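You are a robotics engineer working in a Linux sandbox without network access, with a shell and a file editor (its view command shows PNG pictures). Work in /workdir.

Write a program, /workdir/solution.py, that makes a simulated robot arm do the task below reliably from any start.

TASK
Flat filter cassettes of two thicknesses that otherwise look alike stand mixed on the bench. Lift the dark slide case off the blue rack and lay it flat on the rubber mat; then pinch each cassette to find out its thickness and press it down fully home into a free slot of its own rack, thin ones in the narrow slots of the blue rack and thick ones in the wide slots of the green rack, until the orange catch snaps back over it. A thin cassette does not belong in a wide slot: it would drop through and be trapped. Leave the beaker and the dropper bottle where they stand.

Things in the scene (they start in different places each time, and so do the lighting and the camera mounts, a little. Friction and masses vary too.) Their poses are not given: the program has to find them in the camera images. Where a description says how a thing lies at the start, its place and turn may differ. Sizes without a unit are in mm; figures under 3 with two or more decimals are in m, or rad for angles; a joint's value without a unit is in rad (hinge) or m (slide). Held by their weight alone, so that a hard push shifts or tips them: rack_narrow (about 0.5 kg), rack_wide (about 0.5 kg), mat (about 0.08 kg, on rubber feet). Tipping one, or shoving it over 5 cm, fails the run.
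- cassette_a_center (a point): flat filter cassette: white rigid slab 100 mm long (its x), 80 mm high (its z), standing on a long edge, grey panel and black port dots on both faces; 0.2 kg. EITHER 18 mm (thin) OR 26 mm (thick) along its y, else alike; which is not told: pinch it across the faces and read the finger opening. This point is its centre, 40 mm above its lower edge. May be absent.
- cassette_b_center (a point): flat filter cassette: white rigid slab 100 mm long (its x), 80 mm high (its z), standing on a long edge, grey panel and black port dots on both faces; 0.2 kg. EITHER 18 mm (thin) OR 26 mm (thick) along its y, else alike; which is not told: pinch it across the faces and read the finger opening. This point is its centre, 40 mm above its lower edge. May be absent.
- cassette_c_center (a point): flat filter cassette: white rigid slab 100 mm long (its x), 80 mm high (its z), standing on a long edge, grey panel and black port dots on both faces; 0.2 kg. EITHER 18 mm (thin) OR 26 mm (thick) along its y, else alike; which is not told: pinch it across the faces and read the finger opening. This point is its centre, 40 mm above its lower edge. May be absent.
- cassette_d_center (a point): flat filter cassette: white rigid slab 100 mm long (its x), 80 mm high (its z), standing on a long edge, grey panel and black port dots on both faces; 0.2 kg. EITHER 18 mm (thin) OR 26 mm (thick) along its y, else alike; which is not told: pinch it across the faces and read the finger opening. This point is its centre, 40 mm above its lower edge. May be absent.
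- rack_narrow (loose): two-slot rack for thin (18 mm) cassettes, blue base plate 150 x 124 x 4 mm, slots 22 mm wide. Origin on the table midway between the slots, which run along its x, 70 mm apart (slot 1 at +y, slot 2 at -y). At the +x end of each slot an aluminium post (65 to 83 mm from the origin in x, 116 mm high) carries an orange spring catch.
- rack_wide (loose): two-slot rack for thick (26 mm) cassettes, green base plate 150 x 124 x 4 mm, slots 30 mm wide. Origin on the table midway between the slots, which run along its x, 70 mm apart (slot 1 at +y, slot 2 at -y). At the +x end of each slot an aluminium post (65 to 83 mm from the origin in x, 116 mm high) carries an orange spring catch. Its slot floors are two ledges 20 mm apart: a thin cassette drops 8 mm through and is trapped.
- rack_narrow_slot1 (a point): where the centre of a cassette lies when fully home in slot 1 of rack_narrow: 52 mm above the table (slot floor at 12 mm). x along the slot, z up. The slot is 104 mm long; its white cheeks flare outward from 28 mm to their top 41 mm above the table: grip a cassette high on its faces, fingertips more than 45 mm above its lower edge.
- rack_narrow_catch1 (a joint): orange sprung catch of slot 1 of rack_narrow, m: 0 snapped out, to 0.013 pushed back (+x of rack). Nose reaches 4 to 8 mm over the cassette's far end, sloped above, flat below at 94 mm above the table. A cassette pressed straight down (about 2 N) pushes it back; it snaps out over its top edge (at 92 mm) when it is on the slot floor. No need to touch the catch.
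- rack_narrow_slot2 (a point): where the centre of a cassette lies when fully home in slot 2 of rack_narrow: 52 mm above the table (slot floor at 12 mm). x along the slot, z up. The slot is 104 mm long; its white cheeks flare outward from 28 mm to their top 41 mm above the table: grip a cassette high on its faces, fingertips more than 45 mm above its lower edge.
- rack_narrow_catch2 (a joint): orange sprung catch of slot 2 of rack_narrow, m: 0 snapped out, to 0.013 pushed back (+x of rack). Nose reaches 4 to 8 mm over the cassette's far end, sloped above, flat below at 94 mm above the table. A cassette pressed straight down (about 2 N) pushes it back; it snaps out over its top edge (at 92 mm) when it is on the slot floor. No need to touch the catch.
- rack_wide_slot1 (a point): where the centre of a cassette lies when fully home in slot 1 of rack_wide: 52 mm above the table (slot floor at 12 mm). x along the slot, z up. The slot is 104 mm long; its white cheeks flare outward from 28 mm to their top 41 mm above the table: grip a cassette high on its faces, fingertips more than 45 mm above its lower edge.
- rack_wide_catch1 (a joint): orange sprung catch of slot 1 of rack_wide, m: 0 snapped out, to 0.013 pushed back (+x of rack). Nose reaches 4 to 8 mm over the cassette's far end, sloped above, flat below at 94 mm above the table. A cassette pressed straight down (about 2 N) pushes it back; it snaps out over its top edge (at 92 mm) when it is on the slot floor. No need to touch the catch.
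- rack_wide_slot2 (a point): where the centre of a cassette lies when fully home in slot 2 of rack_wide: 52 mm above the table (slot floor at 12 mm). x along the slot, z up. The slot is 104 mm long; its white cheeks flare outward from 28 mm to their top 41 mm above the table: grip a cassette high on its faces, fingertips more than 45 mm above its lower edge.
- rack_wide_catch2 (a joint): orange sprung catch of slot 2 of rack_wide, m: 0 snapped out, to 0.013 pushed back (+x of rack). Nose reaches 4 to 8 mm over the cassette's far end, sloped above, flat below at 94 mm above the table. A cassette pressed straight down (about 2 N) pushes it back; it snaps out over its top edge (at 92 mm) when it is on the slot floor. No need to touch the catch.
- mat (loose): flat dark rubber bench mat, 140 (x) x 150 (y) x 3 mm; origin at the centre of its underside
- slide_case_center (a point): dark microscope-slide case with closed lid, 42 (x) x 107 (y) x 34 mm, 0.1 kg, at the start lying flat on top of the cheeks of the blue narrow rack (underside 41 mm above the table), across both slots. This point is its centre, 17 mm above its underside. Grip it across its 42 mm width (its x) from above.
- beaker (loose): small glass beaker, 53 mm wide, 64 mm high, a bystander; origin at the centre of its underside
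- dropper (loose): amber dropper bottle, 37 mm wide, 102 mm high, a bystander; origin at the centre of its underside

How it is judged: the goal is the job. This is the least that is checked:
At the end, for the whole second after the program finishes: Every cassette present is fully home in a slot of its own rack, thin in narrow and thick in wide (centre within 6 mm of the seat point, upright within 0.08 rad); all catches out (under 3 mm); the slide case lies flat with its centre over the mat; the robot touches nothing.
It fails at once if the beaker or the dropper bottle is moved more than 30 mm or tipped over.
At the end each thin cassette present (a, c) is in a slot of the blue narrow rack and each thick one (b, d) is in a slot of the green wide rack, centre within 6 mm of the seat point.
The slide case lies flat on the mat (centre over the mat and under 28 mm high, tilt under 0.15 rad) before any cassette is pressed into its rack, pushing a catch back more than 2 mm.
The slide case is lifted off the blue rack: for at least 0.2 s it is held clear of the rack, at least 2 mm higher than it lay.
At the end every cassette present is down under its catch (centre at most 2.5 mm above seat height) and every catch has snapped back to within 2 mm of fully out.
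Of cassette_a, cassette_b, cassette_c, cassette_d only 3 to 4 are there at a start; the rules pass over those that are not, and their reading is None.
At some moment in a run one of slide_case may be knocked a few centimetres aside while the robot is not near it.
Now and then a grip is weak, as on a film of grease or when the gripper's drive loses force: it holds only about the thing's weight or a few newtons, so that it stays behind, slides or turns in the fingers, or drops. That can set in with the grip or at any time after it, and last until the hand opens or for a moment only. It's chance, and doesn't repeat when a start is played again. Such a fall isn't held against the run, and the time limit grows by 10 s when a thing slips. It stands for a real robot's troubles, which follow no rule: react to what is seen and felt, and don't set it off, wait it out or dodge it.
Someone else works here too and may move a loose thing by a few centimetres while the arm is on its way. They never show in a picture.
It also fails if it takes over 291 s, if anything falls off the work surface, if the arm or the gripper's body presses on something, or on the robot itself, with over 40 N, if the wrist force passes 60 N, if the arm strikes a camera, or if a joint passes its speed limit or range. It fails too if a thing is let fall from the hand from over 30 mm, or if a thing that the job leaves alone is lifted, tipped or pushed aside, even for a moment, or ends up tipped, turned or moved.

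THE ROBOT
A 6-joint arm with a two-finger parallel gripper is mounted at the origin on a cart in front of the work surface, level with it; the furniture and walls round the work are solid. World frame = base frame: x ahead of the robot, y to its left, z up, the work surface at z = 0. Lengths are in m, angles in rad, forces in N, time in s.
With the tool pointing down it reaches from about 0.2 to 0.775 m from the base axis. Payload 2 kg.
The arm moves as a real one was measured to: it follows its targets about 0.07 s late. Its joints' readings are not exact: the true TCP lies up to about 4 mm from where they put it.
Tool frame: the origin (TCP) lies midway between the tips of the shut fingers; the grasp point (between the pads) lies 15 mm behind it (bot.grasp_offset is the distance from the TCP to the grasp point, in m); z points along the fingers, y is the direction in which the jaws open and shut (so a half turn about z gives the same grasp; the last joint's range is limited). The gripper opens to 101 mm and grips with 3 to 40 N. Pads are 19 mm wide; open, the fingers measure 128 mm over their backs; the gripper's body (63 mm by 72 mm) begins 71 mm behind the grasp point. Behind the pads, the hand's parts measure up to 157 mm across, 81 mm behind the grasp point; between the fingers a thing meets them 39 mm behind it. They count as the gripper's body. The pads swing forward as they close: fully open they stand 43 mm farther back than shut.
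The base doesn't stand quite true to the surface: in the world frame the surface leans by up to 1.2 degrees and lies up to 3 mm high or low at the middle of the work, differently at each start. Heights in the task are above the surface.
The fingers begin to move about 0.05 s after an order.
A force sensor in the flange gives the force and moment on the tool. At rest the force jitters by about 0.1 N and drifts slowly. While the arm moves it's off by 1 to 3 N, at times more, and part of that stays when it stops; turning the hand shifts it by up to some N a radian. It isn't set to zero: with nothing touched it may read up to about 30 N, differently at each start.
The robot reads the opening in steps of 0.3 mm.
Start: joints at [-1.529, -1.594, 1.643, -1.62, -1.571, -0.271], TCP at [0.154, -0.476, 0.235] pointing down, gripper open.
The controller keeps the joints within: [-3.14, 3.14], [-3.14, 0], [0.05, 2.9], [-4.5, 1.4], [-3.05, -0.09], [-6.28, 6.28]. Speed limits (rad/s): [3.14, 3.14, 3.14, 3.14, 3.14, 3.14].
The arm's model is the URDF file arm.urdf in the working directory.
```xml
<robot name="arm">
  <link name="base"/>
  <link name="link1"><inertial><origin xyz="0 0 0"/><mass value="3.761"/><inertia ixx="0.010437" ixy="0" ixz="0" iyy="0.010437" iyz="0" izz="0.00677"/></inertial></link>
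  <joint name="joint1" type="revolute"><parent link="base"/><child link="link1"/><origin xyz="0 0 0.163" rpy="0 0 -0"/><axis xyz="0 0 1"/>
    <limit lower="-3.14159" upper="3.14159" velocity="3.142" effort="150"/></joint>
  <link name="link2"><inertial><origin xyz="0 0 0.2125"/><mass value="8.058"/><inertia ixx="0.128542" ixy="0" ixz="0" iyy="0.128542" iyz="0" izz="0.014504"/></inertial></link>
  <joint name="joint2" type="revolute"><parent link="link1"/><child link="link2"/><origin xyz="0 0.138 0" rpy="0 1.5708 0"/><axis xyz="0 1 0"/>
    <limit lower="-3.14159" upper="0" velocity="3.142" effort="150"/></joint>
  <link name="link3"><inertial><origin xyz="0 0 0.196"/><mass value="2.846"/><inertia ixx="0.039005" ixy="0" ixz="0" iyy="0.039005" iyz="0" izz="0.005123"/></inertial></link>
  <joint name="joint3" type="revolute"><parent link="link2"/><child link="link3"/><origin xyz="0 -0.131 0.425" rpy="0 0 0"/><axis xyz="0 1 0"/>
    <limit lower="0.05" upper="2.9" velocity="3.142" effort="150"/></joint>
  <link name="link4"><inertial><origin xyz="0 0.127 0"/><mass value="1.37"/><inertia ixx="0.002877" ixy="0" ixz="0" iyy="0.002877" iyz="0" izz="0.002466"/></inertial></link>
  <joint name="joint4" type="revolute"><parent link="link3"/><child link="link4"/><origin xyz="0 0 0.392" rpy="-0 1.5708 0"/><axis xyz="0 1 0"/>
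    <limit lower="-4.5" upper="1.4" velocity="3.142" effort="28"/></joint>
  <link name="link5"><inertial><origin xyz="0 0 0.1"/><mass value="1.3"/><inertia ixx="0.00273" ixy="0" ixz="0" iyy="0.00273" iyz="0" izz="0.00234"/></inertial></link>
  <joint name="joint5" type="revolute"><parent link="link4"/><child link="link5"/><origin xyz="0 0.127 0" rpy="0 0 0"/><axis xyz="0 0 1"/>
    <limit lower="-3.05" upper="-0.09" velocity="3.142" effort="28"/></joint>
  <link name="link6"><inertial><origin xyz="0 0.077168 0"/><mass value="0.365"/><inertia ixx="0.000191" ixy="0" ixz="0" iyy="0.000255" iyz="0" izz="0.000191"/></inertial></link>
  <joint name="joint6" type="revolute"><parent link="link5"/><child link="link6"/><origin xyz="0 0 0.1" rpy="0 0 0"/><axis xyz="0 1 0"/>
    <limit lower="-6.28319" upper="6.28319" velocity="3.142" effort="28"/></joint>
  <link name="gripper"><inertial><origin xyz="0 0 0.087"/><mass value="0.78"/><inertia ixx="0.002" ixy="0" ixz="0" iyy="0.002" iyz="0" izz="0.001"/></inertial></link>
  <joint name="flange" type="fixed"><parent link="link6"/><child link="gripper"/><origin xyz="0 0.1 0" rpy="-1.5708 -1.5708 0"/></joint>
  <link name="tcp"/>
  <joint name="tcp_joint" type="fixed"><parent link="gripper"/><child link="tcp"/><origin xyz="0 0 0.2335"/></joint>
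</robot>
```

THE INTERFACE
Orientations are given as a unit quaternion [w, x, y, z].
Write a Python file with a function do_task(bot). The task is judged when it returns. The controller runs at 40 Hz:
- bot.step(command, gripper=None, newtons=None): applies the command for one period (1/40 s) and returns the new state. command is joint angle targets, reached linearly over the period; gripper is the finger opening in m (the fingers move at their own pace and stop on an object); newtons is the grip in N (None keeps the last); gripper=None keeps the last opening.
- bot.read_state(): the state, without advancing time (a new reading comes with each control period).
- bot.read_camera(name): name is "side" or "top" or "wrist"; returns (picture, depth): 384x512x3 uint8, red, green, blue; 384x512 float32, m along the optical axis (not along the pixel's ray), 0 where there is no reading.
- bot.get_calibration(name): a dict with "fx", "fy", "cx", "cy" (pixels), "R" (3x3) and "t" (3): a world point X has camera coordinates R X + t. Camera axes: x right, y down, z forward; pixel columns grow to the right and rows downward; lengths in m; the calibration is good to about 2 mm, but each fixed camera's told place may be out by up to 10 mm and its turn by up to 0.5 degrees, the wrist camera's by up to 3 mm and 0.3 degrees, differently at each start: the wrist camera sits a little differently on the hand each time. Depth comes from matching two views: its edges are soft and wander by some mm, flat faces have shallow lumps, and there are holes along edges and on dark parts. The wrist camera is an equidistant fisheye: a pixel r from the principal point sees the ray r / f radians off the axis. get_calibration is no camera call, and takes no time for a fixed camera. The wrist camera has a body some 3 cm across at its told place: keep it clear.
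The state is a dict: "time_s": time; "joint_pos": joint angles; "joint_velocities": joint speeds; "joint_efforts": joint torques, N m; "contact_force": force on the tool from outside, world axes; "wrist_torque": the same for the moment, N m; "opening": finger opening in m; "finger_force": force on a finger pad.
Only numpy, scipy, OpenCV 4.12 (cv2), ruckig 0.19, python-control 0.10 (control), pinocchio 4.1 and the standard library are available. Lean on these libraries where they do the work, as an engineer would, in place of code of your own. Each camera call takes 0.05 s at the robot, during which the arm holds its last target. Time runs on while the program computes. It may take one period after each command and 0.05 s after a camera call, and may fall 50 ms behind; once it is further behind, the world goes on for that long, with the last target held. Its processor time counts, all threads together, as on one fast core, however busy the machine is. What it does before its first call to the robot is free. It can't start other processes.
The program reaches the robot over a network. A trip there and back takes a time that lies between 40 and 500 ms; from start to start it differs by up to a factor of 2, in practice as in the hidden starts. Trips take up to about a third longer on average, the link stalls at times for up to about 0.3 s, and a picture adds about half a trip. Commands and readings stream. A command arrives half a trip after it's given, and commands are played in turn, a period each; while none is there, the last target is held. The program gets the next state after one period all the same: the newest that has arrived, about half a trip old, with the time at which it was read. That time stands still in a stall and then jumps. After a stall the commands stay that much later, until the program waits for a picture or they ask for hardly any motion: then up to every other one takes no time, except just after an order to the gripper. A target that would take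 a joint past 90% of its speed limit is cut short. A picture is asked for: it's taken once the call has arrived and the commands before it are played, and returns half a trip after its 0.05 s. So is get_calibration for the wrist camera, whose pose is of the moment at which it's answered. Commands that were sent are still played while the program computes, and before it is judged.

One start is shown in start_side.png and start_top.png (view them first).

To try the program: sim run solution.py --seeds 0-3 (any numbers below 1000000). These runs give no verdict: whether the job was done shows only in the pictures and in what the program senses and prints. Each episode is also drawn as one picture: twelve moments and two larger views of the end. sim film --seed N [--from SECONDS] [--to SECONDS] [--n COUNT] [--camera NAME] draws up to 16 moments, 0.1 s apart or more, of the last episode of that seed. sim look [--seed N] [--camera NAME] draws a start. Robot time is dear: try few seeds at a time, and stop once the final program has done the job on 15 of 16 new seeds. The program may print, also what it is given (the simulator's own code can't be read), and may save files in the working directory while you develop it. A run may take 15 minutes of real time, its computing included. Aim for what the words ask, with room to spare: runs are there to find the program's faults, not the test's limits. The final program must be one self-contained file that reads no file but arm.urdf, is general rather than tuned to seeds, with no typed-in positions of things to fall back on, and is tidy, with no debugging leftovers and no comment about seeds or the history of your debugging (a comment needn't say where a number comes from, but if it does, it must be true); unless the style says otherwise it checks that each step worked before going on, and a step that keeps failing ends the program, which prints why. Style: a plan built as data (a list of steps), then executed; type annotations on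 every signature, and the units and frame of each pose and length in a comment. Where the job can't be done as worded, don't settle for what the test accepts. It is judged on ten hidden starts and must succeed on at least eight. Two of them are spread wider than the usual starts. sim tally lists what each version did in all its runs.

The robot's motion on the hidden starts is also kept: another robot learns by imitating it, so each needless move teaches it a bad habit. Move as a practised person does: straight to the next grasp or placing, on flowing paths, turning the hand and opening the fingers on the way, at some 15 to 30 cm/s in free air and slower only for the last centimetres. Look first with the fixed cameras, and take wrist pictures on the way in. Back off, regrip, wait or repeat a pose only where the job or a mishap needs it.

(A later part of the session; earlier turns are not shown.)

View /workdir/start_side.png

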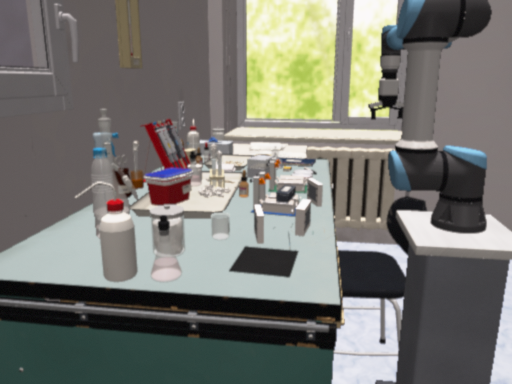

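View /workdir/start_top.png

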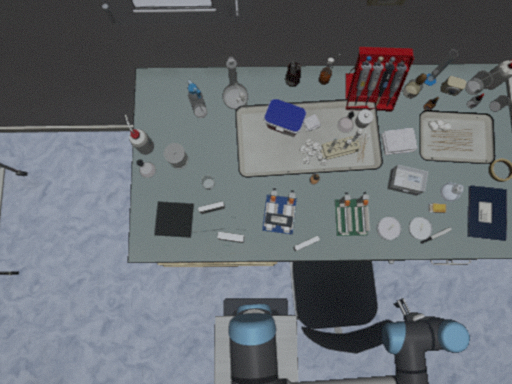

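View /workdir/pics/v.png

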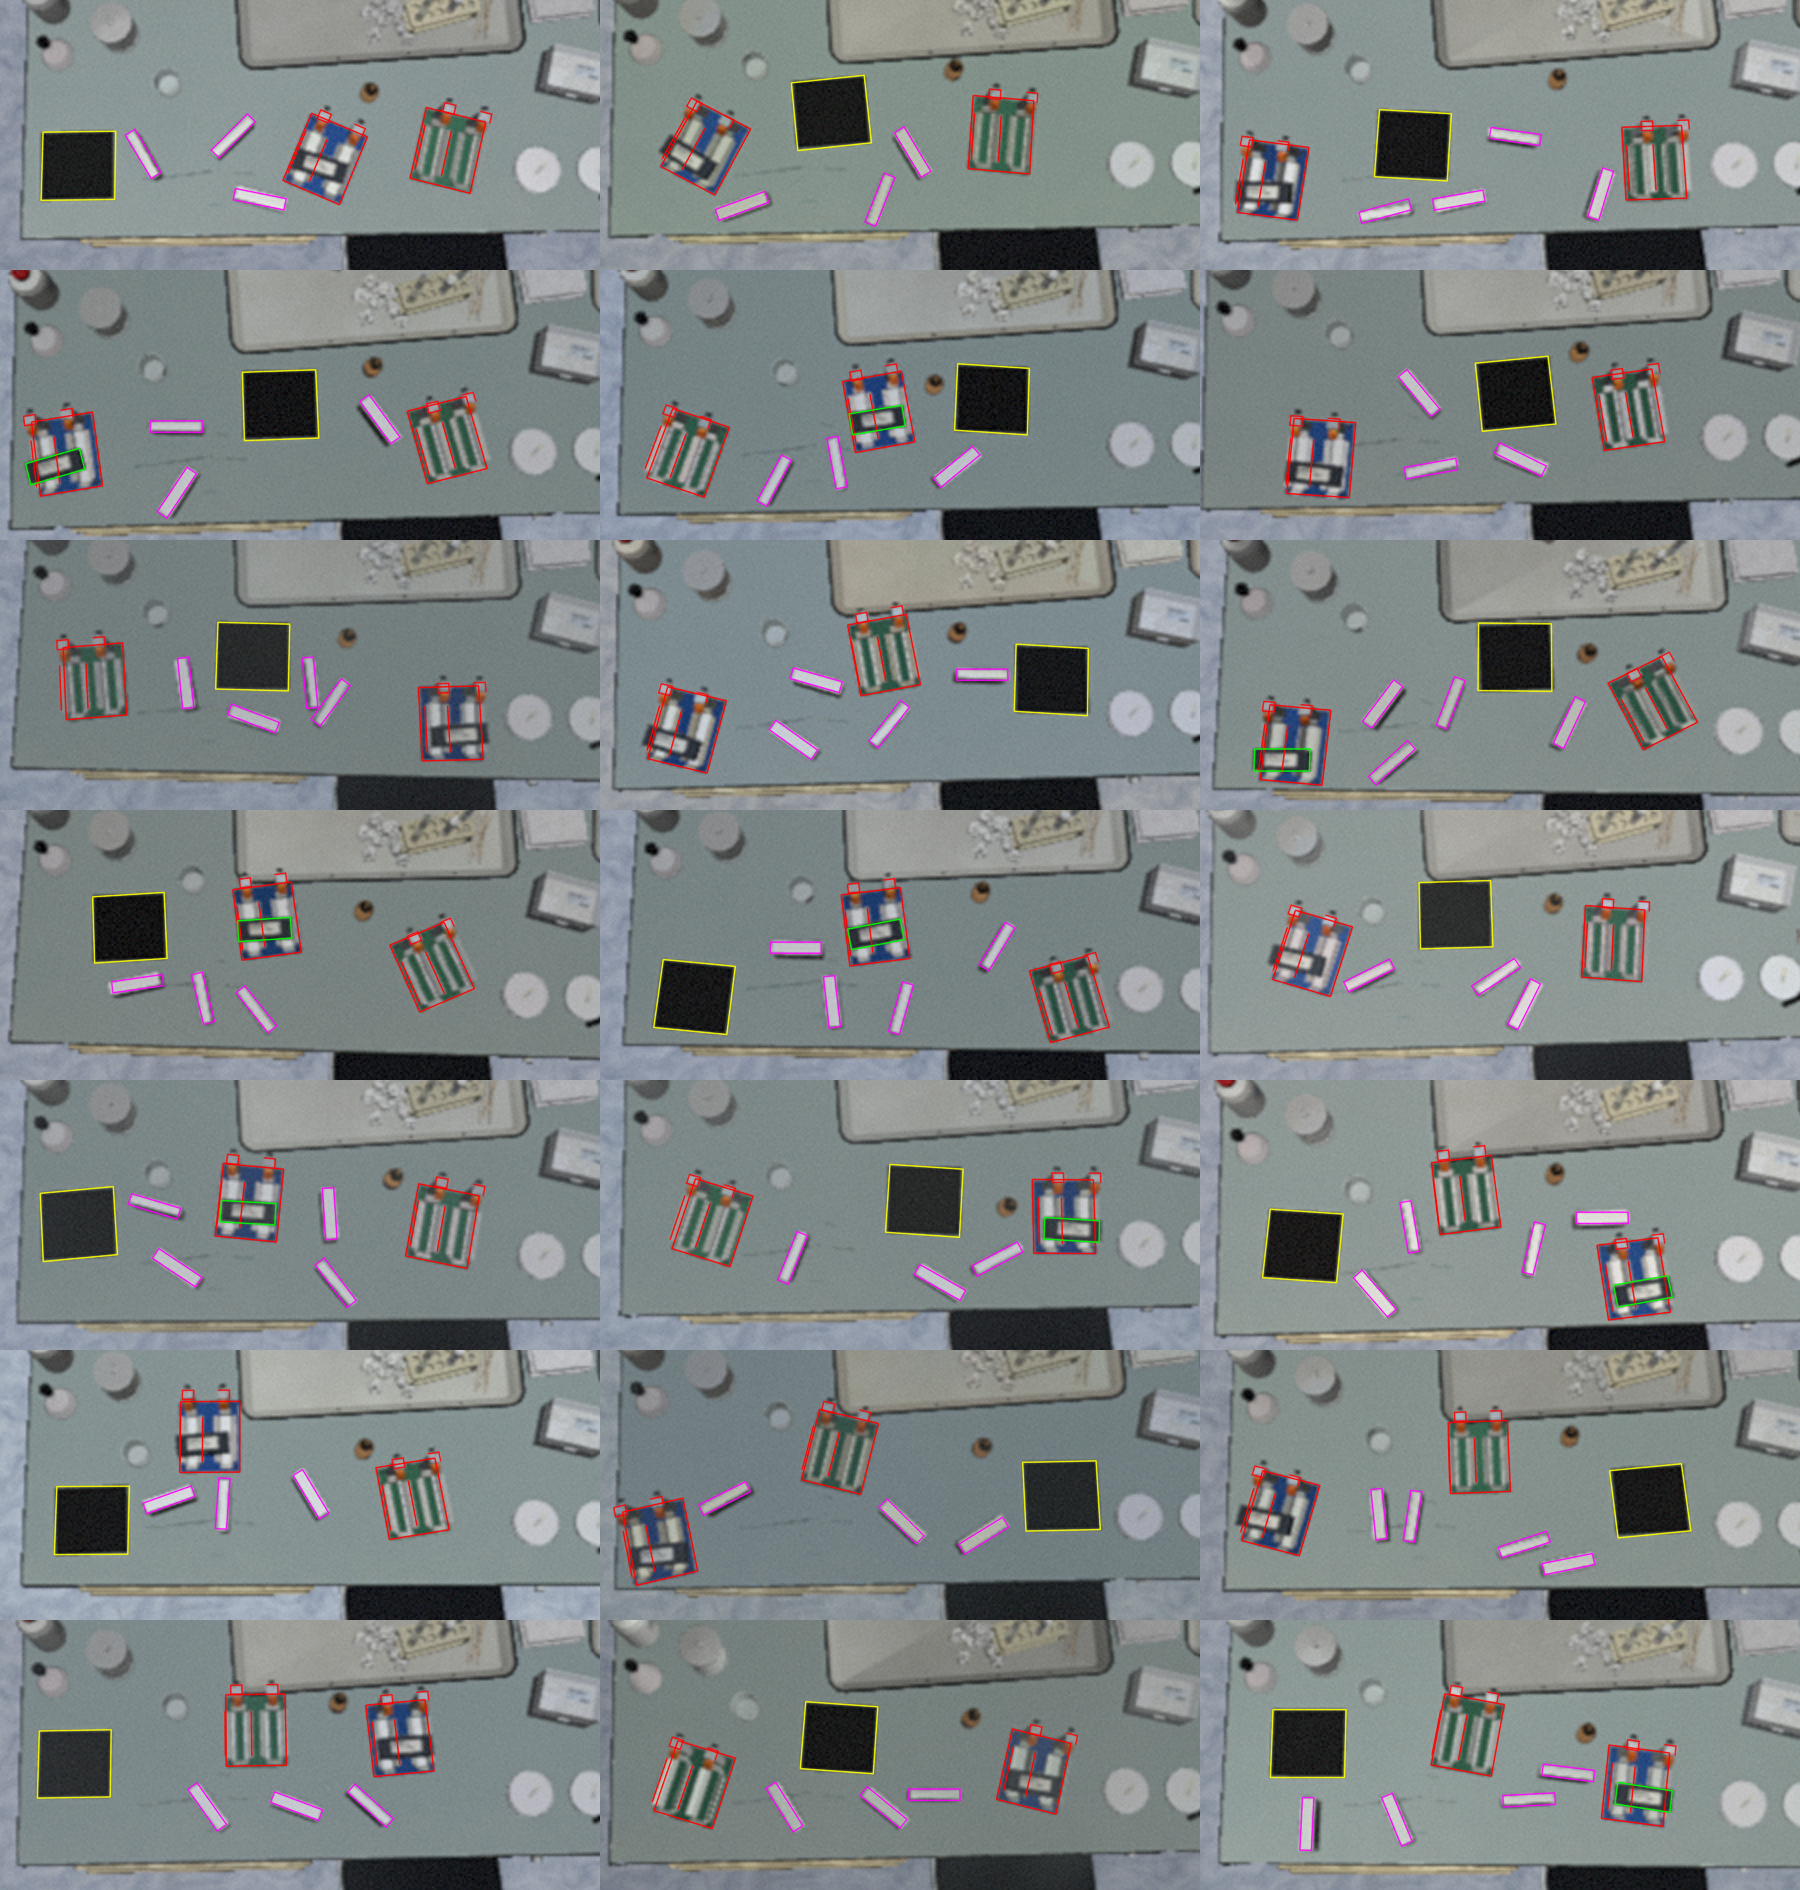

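```bash
cd /workdir; export OMP_NUM_THREADS=1 OPENBLAS_NUM_THREADS=1
cat > dev/ed.py <<'E'
s=open('/workdir/solution.py').read()
def rep(a,b):
    global s
    assert s.count(a)==1,(s.count(a),a)
    s=s.replace(a,b)
def between(a,b,new):
    global s
    i=s.index(a);j=s.index(b,i) if b else len(s);s=s[:i]+new+s[j:]
def save(): open('/workdir/solution.py','w').write(s)
E
PYTHONPATH=dev python - <<'E'
from ed import *
between('def find_cases','def find_standing','''def find_cases(view: View) -> list[Face]:
    """The dark faces that have the size of the slide case's lid."""
    raised = view.between(0.02, 0.1)
    lid = (raised & (view.brightness < 0.65) & ~view.colours["green"]).astype(np.uint8)
    if not view.camera.fisheye:  # the cheeks under the case blur into its rim
        lid &= (view.height > 0.055) | (cv2.dilate(view.height * view.in_reach, np.ones((9, 9), np.uint8)) < 0.055)
        lid = cv2.morphologyEx(lid, cv2.MORPH_CLOSE, np.ones((7, 7), np.uint8))
    rims, _ = cv2.findContours(lid, cv2.RETR_EXTERNAL, cv2.CHAIN_APPROX_SIMPLE)
    cv2.drawContours(lid, rims, -1, 1, cv2.FILLED)  # takes in the white label
    slack = 0.005 + view.camera.tolerance
    return [face for face in view.faces(raised & (lid > 0)) if face.measures(CASE_LENGTH, CASE_WIDTH, slack)]


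''')
between('def find_held_top','    edges = outline((-end','''def find_held(view: View, hand: Pose, length: float, width: float) -> Pose:
    """The centre of the top of the thing between the fingers (its size in m), in the hand frame."""
    points = apply(inverse(hand), view.world[view.valid & ~view.colours["orange"]])
    points = points[inside(points, (-0.05, 0.08, -width / 2, width / 2), 0.004) & (np.abs(points[:, 0]) > 0.013)
                    & (np.abs(points[:, 2] - 0.02) < 0.045)]
    if len(points) > 500:
        slope, _, height = fit_plane(points, 0.002)
        top = pose(z=height, pitch=-np.arctan(slope))
        points = apply(inverse(top), points)
        points = points[(np.abs(points[:, 2]) < 0.002) & (points[:, 0] > 0)]
        if len(points) > 300:
            end, middle = np.percentile(points[:, 0], 99), np.percentile(points[:, 1], (5, 95)).mean()
            return top @ pose(end - length / 2, middle)
    raise StepFailed("nothing is seen between the fingers")


def measure_held(view: View, hand: Pose, thickness: float) -> Pose:
    """The exact pose of the held cassette, in the hand frame."""
    guess = hand @ find_held(view, hand, CASSETTE_LENGTH, thickness)
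    end, side, bottom = CASSETTE_LENGTH / 2, thickness / 2, -CASSETTE_HEIGHT
''')
rep('''        lid = inverse(self.arm.hand) @ find_held_top(view, self.arm.hand, CASE_WIDTH).pose
        x, _, z, _, pitch, _ = coordinates(lid)
        down = spot @ pose(z=MAT_TOP + CASE_HEIGHT) @ inverse(pose(x=x, z=z, pitch=pitch))
''','''        lid = find_held(view, self.arm.hand, CASE_LENGTH, CASE_WIDTH)
        down = spot @ pose(z=MAT_TOP + CASE_HEIGHT) @ inverse(lid)
''')
between("        lid = find_held_top(view, self.arm.hand, CASE_WIDTH)\n","    def pinch_cassette",'''        self.case = self.arm.hand @ find_held(view, self.arm.hand, CASE_LENGTH, CASE_WIDTH)
        print('lid', coordinates(inverse(view.bench) @ self.case).round(4))  #DBG
        if (inverse(view.bench) @ self.case)[2, 3] > MAT_TOP + CASE_HEIGHT + 0.008:
            raise StepFailed("the case is not down on the mat")
        self.arm.release(CASE_OPENING)
        self.load = None

''')
rep("top = find_held_top(view, self.arm.hand, self.load)","top = self.arm.hand @ find_held(view, self.arm.hand, CASSETTE_LENGTH, self.load)")
rep("round(top.height, 4), coordinates(inverse(slot) @ top.pose)","(inverse(view.bench) @ top)[2, 3].round(4), coordinates(inverse(slot) @ top)")
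save()
E
sed -i 's/coordinates(inverse(H)@find_held_top(v,H,THIN).pose)/coordinates(find_held(v,H,.1,THIN))/' dev/t2.py; python dev/t1.py; python dev/t2.py | grep -e held -e case; sim run dev/logged.py --seeds 0
```

```text
0.017 0.216 0.247 [] 3
0.01 0.158 0.187 [(0.108, 0.04, np.float64(0.078))] 3
0.009 0.165 0.194 [] 4
0.01 0.163 0.194 [(0.105, 0.04, np.float64(0.074))] 3
0.01 0.187 0.218 [(0.103, 0.041, np.float64(0.072))] 3
0.01 0.164 0.194 [(0.105, 0.039, np.float64(0.074))] 3
0.009 0.167 0.198 [(0.106, 0.038, np.float64(0.076))] 4
0.012 0.17 0.199 [(0.107, 0.041, np.float64(0.076))] 4
0.009 0.159 0.188 [] 4
0.009 0.157 0.185 [(0.104, 0.04, np.float64(0.072))] 3
0.009 0.16 0.19 [(0.099, 0.041, np.float64(0.075))] 4
0.009 0.156 0.184 [(0.104, 0.039, np.float64(0.073))] 3
0.01 0.161 0.19 [(0.097, 0.041, np.float64(0.074))] 4
0.01 0.16 0.189 [(0.1, 0.041, np.float64(0.073))] 3
0.01 0.159 0.188 [(0.102, 0.042, np.float64(0.072))] 4
0.01 0.164 0.194 [(0.097, 0.041, np.float64(0.074))] 3
0.01 0.16 0.19 [(0.104, 0.042, np.float64(0.079))] 3
0.01 0.157 0.186 [(0.102, 0.043, np.float64(0.075))] 4
0.009 0.16 0.188 [(0.104, 0.041, np.float64(0.071))] 3
0.01 0.163 0.191 [(0.108, 0.042, np.float64(0.07))] 3
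0.009 0.159 0.188 [(0.106, 0.041, np.float64(0.077))] 4
  case [ 0.495  -0.332   0.0791  1.4185 -0.009  -0.0068] 0.10548077523708344 0.04143545776605606 0.0741113706694818
  case [ 0.4953 -0.3321  0.0792  1.4056 -0.0089  0.0094] 0.10501346737146378 0.042032405734062195 0.07409898233655872
  case [ 0.4892 -0.3271  0.0782  1.4358 -0.0147 -0.1332] 0.11008349061012268 0.04281855374574661 0.07404051874565686
  held [-0.0044  0.0008  0.0261  0.0007  0.0019  0.0013] 0.022 [-0.0047  0.0004  0.0259  0.     -0.0022 -0.    ]
  held [-0.0046  0.0008  0.0241  0.0001 -0.0217  0.0013] 0.02 [-0.0047  0.0004  0.024   0.     -0.026  -0.    ]
  held [-0.0046  0.0008  0.0239 -0.0009 -0.0232  0.0011] 0.022 [-0.0046  0.0006  0.024   0.     -0.0265 -0.    ]
  case [ 0.4932 -0.3262  0.0782  1.4391 -0.0129 -0.0091] 0.10493875294923782 0.041972436010837555 0.07400436776209156
  held [-0.0046  0.0009  0.024  -0.0007 -0.0225  0.0003] 0.021 [-0.0046  0.0006  0.0239  0.     -0.028  -0.    ]
seed 0: ran (46.03 s, 1.06 s of it while the program computed)
  peaks (forces smoothed over 0.04 s; joint_speed as a share of its limit): {'wrist_N': 36.05, 'joint_speed': 0.54}
  printed:
    0.0 lift the slide case
    4.2 lay the slide case on the mat
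    case True [ 0.      0.     -0.0018 -0.     -0.      0.0001] [-0.0011  0.      0.0285  0.      0.0054  0.    ]
    lid [ 0.6085  0.3397  0.0366 -1.7059  0.0019  0.0028]
    9.5 pinch cassette 1
    pinch 0.02541 [-0.0039  0.0062  0.0041 -0.0601]
    13.5 carry cassette 1 to its rack
    held [-0.0008  0.0009  0.0327  0.0016 -0.0022  0.0023] slot [-0.0048  0.0034 -0.0008 -0.0289  0.0104  0.0042]
    15.8 press cassette 1 home
    press True [0.0013 0.0003 0.0017] rack [-0.0003 -0.0004 -0.001  -0.0024  0.0044 -0.001 ]
       top 0.0914 [ 0.0193 -0.      0.0943  0.001  -0.0041 -0.0016] catch 0.0016
    18.3 pinch cassette 2
    pinch 0.02541 [-0.0012  0.0036  0.0032  0.0334]
    21.5 carry cassette 2 to its rack
    held [-0.0005  0.0006  0.0321 -0.0003  0.0043 -0.0013] slot [ 0.0013  0.0004 -0.0004 -0.001  -0.004  -0.0003]
    23.7 press cassette 2 home
    press True [0.002  0.0002 0.0002] rack [-0.0002 -0.0004 -0.0005  0.0016  0.0004  0.0003]
       top 0.0913 [ 0.0082  0.      0.0953 -0.0012  0.0007  0.0003] catch 0.0012
    26.4 pinch cassette 3
    pinch 0.01749 [ 0.0021 -0.001   0.0024  3.0721]
    30.4 carry cassette 3 to its rack
    held [-0.001   0.0004  0.0321  0.0009  0.0054 -0.0004] slot [-0.0026 -0.0006 -0.0007 -0.0015  0.0087  0.0028]
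    32.8 press cassette 3 home
    press True [ 0.0001 -0.0012  0.0002] rack [ 0.001   0.0004 -0.0007 -0.0093  0.0032 -0.0012]
       top 0.0916 [ 0.03   -0.0008  0.0945  0.0086 -0.0052 -0.0017] catch 0.0012
    35.4 pinch cassette 4
    pinch 0.01749 [ 0.0009 -0.0002  0.002   0.0374]
    39.1 carry cassette 4 to its rack
    held [-0.0005  0.0008  0.0273  0.0018  0.0127  0.0011] slot [ 0.0009  0.0003  0.0005  0.0005 -0.0026 -0.001 ]
    41.5 press cassette 4 home
    press True [ 0.0007 -0.0002  0.0025] rack [-0.0001 -0.0001 -0.0004 -0.0015  0.0017  0.005 ]
       top 0.0916 [ 0.0219 -0.0002  0.0946 -0.0002 -0.0057 -0.0088] catch 0.0014
    43.8 withdraw
    log 93792
seed 0 drawn, picture: /workdir/pics/film_23_0.png
1 run
```

View /workdir/pics/film_23_0.png

```bash
cd /workdir; cat > dev/pl.py <<'E'
import sys,pickle,numpy as np,cv2
sys.path.insert(0,'dev');from tour import fk
import matplotlib; matplotlib.use('Agg'); import matplotlib.pyplot as plt
cal,log,pics=pickle.load(open(f'data/run_{sys.argv[1]}.pkl','rb'))
t0,t1=(float(sys.argv[2]),float(sys.argv[3])) if len(sys.argv)>2 else (0,1e9)
log=[l for l in log if t0<=l[3]['time_s']<=t1]
t=np.array([l[3]['time_s'] for l in log]);P=np.array([fk(l[3]['joint_pos'])[:3,3] for l in log]);C=np.array([fk(l[0])[:3,3] for l in log])
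fig,a=plt.subplots(5,1,figsize=(20,14),sharex=True)
a[0].plot(t,P[:,2],t,C[:,2]);a[1].plot(t[1:],np.linalg.norm(np.diff(C,axis=0),axis=1)*40)
F=np.array([l[3]['contact_force'] for l in log]);a[2].plot(t,F-F[0]);a[3].plot(t,[l[3]['opening'] for l in log]);a[4].plot(t,[l[3]['finger_force'] for l in log])
for k in a:k.grid()
plt.tight_layout();plt.savefig('pics/v.png',dpi=90)
L=[cv2.putText(p[1][...,::-1].copy(),f"{p[3]['time_s']:.1f}",(5,25),0,.8,(0,255,255),2) for p in pics if t0<=p[3]['time_s']<=t1][:20]
while len(L)%4:L.append(L[0]*0)
cv2.imwrite('pics/v2.png',np.vstack([np.hstack(L[i:i+4]) for i in range(0,len(L),4)]))
E
python dev/pl.py 93792
```

View /workdir/pics/v.png

View /workdir/pics/v2.png

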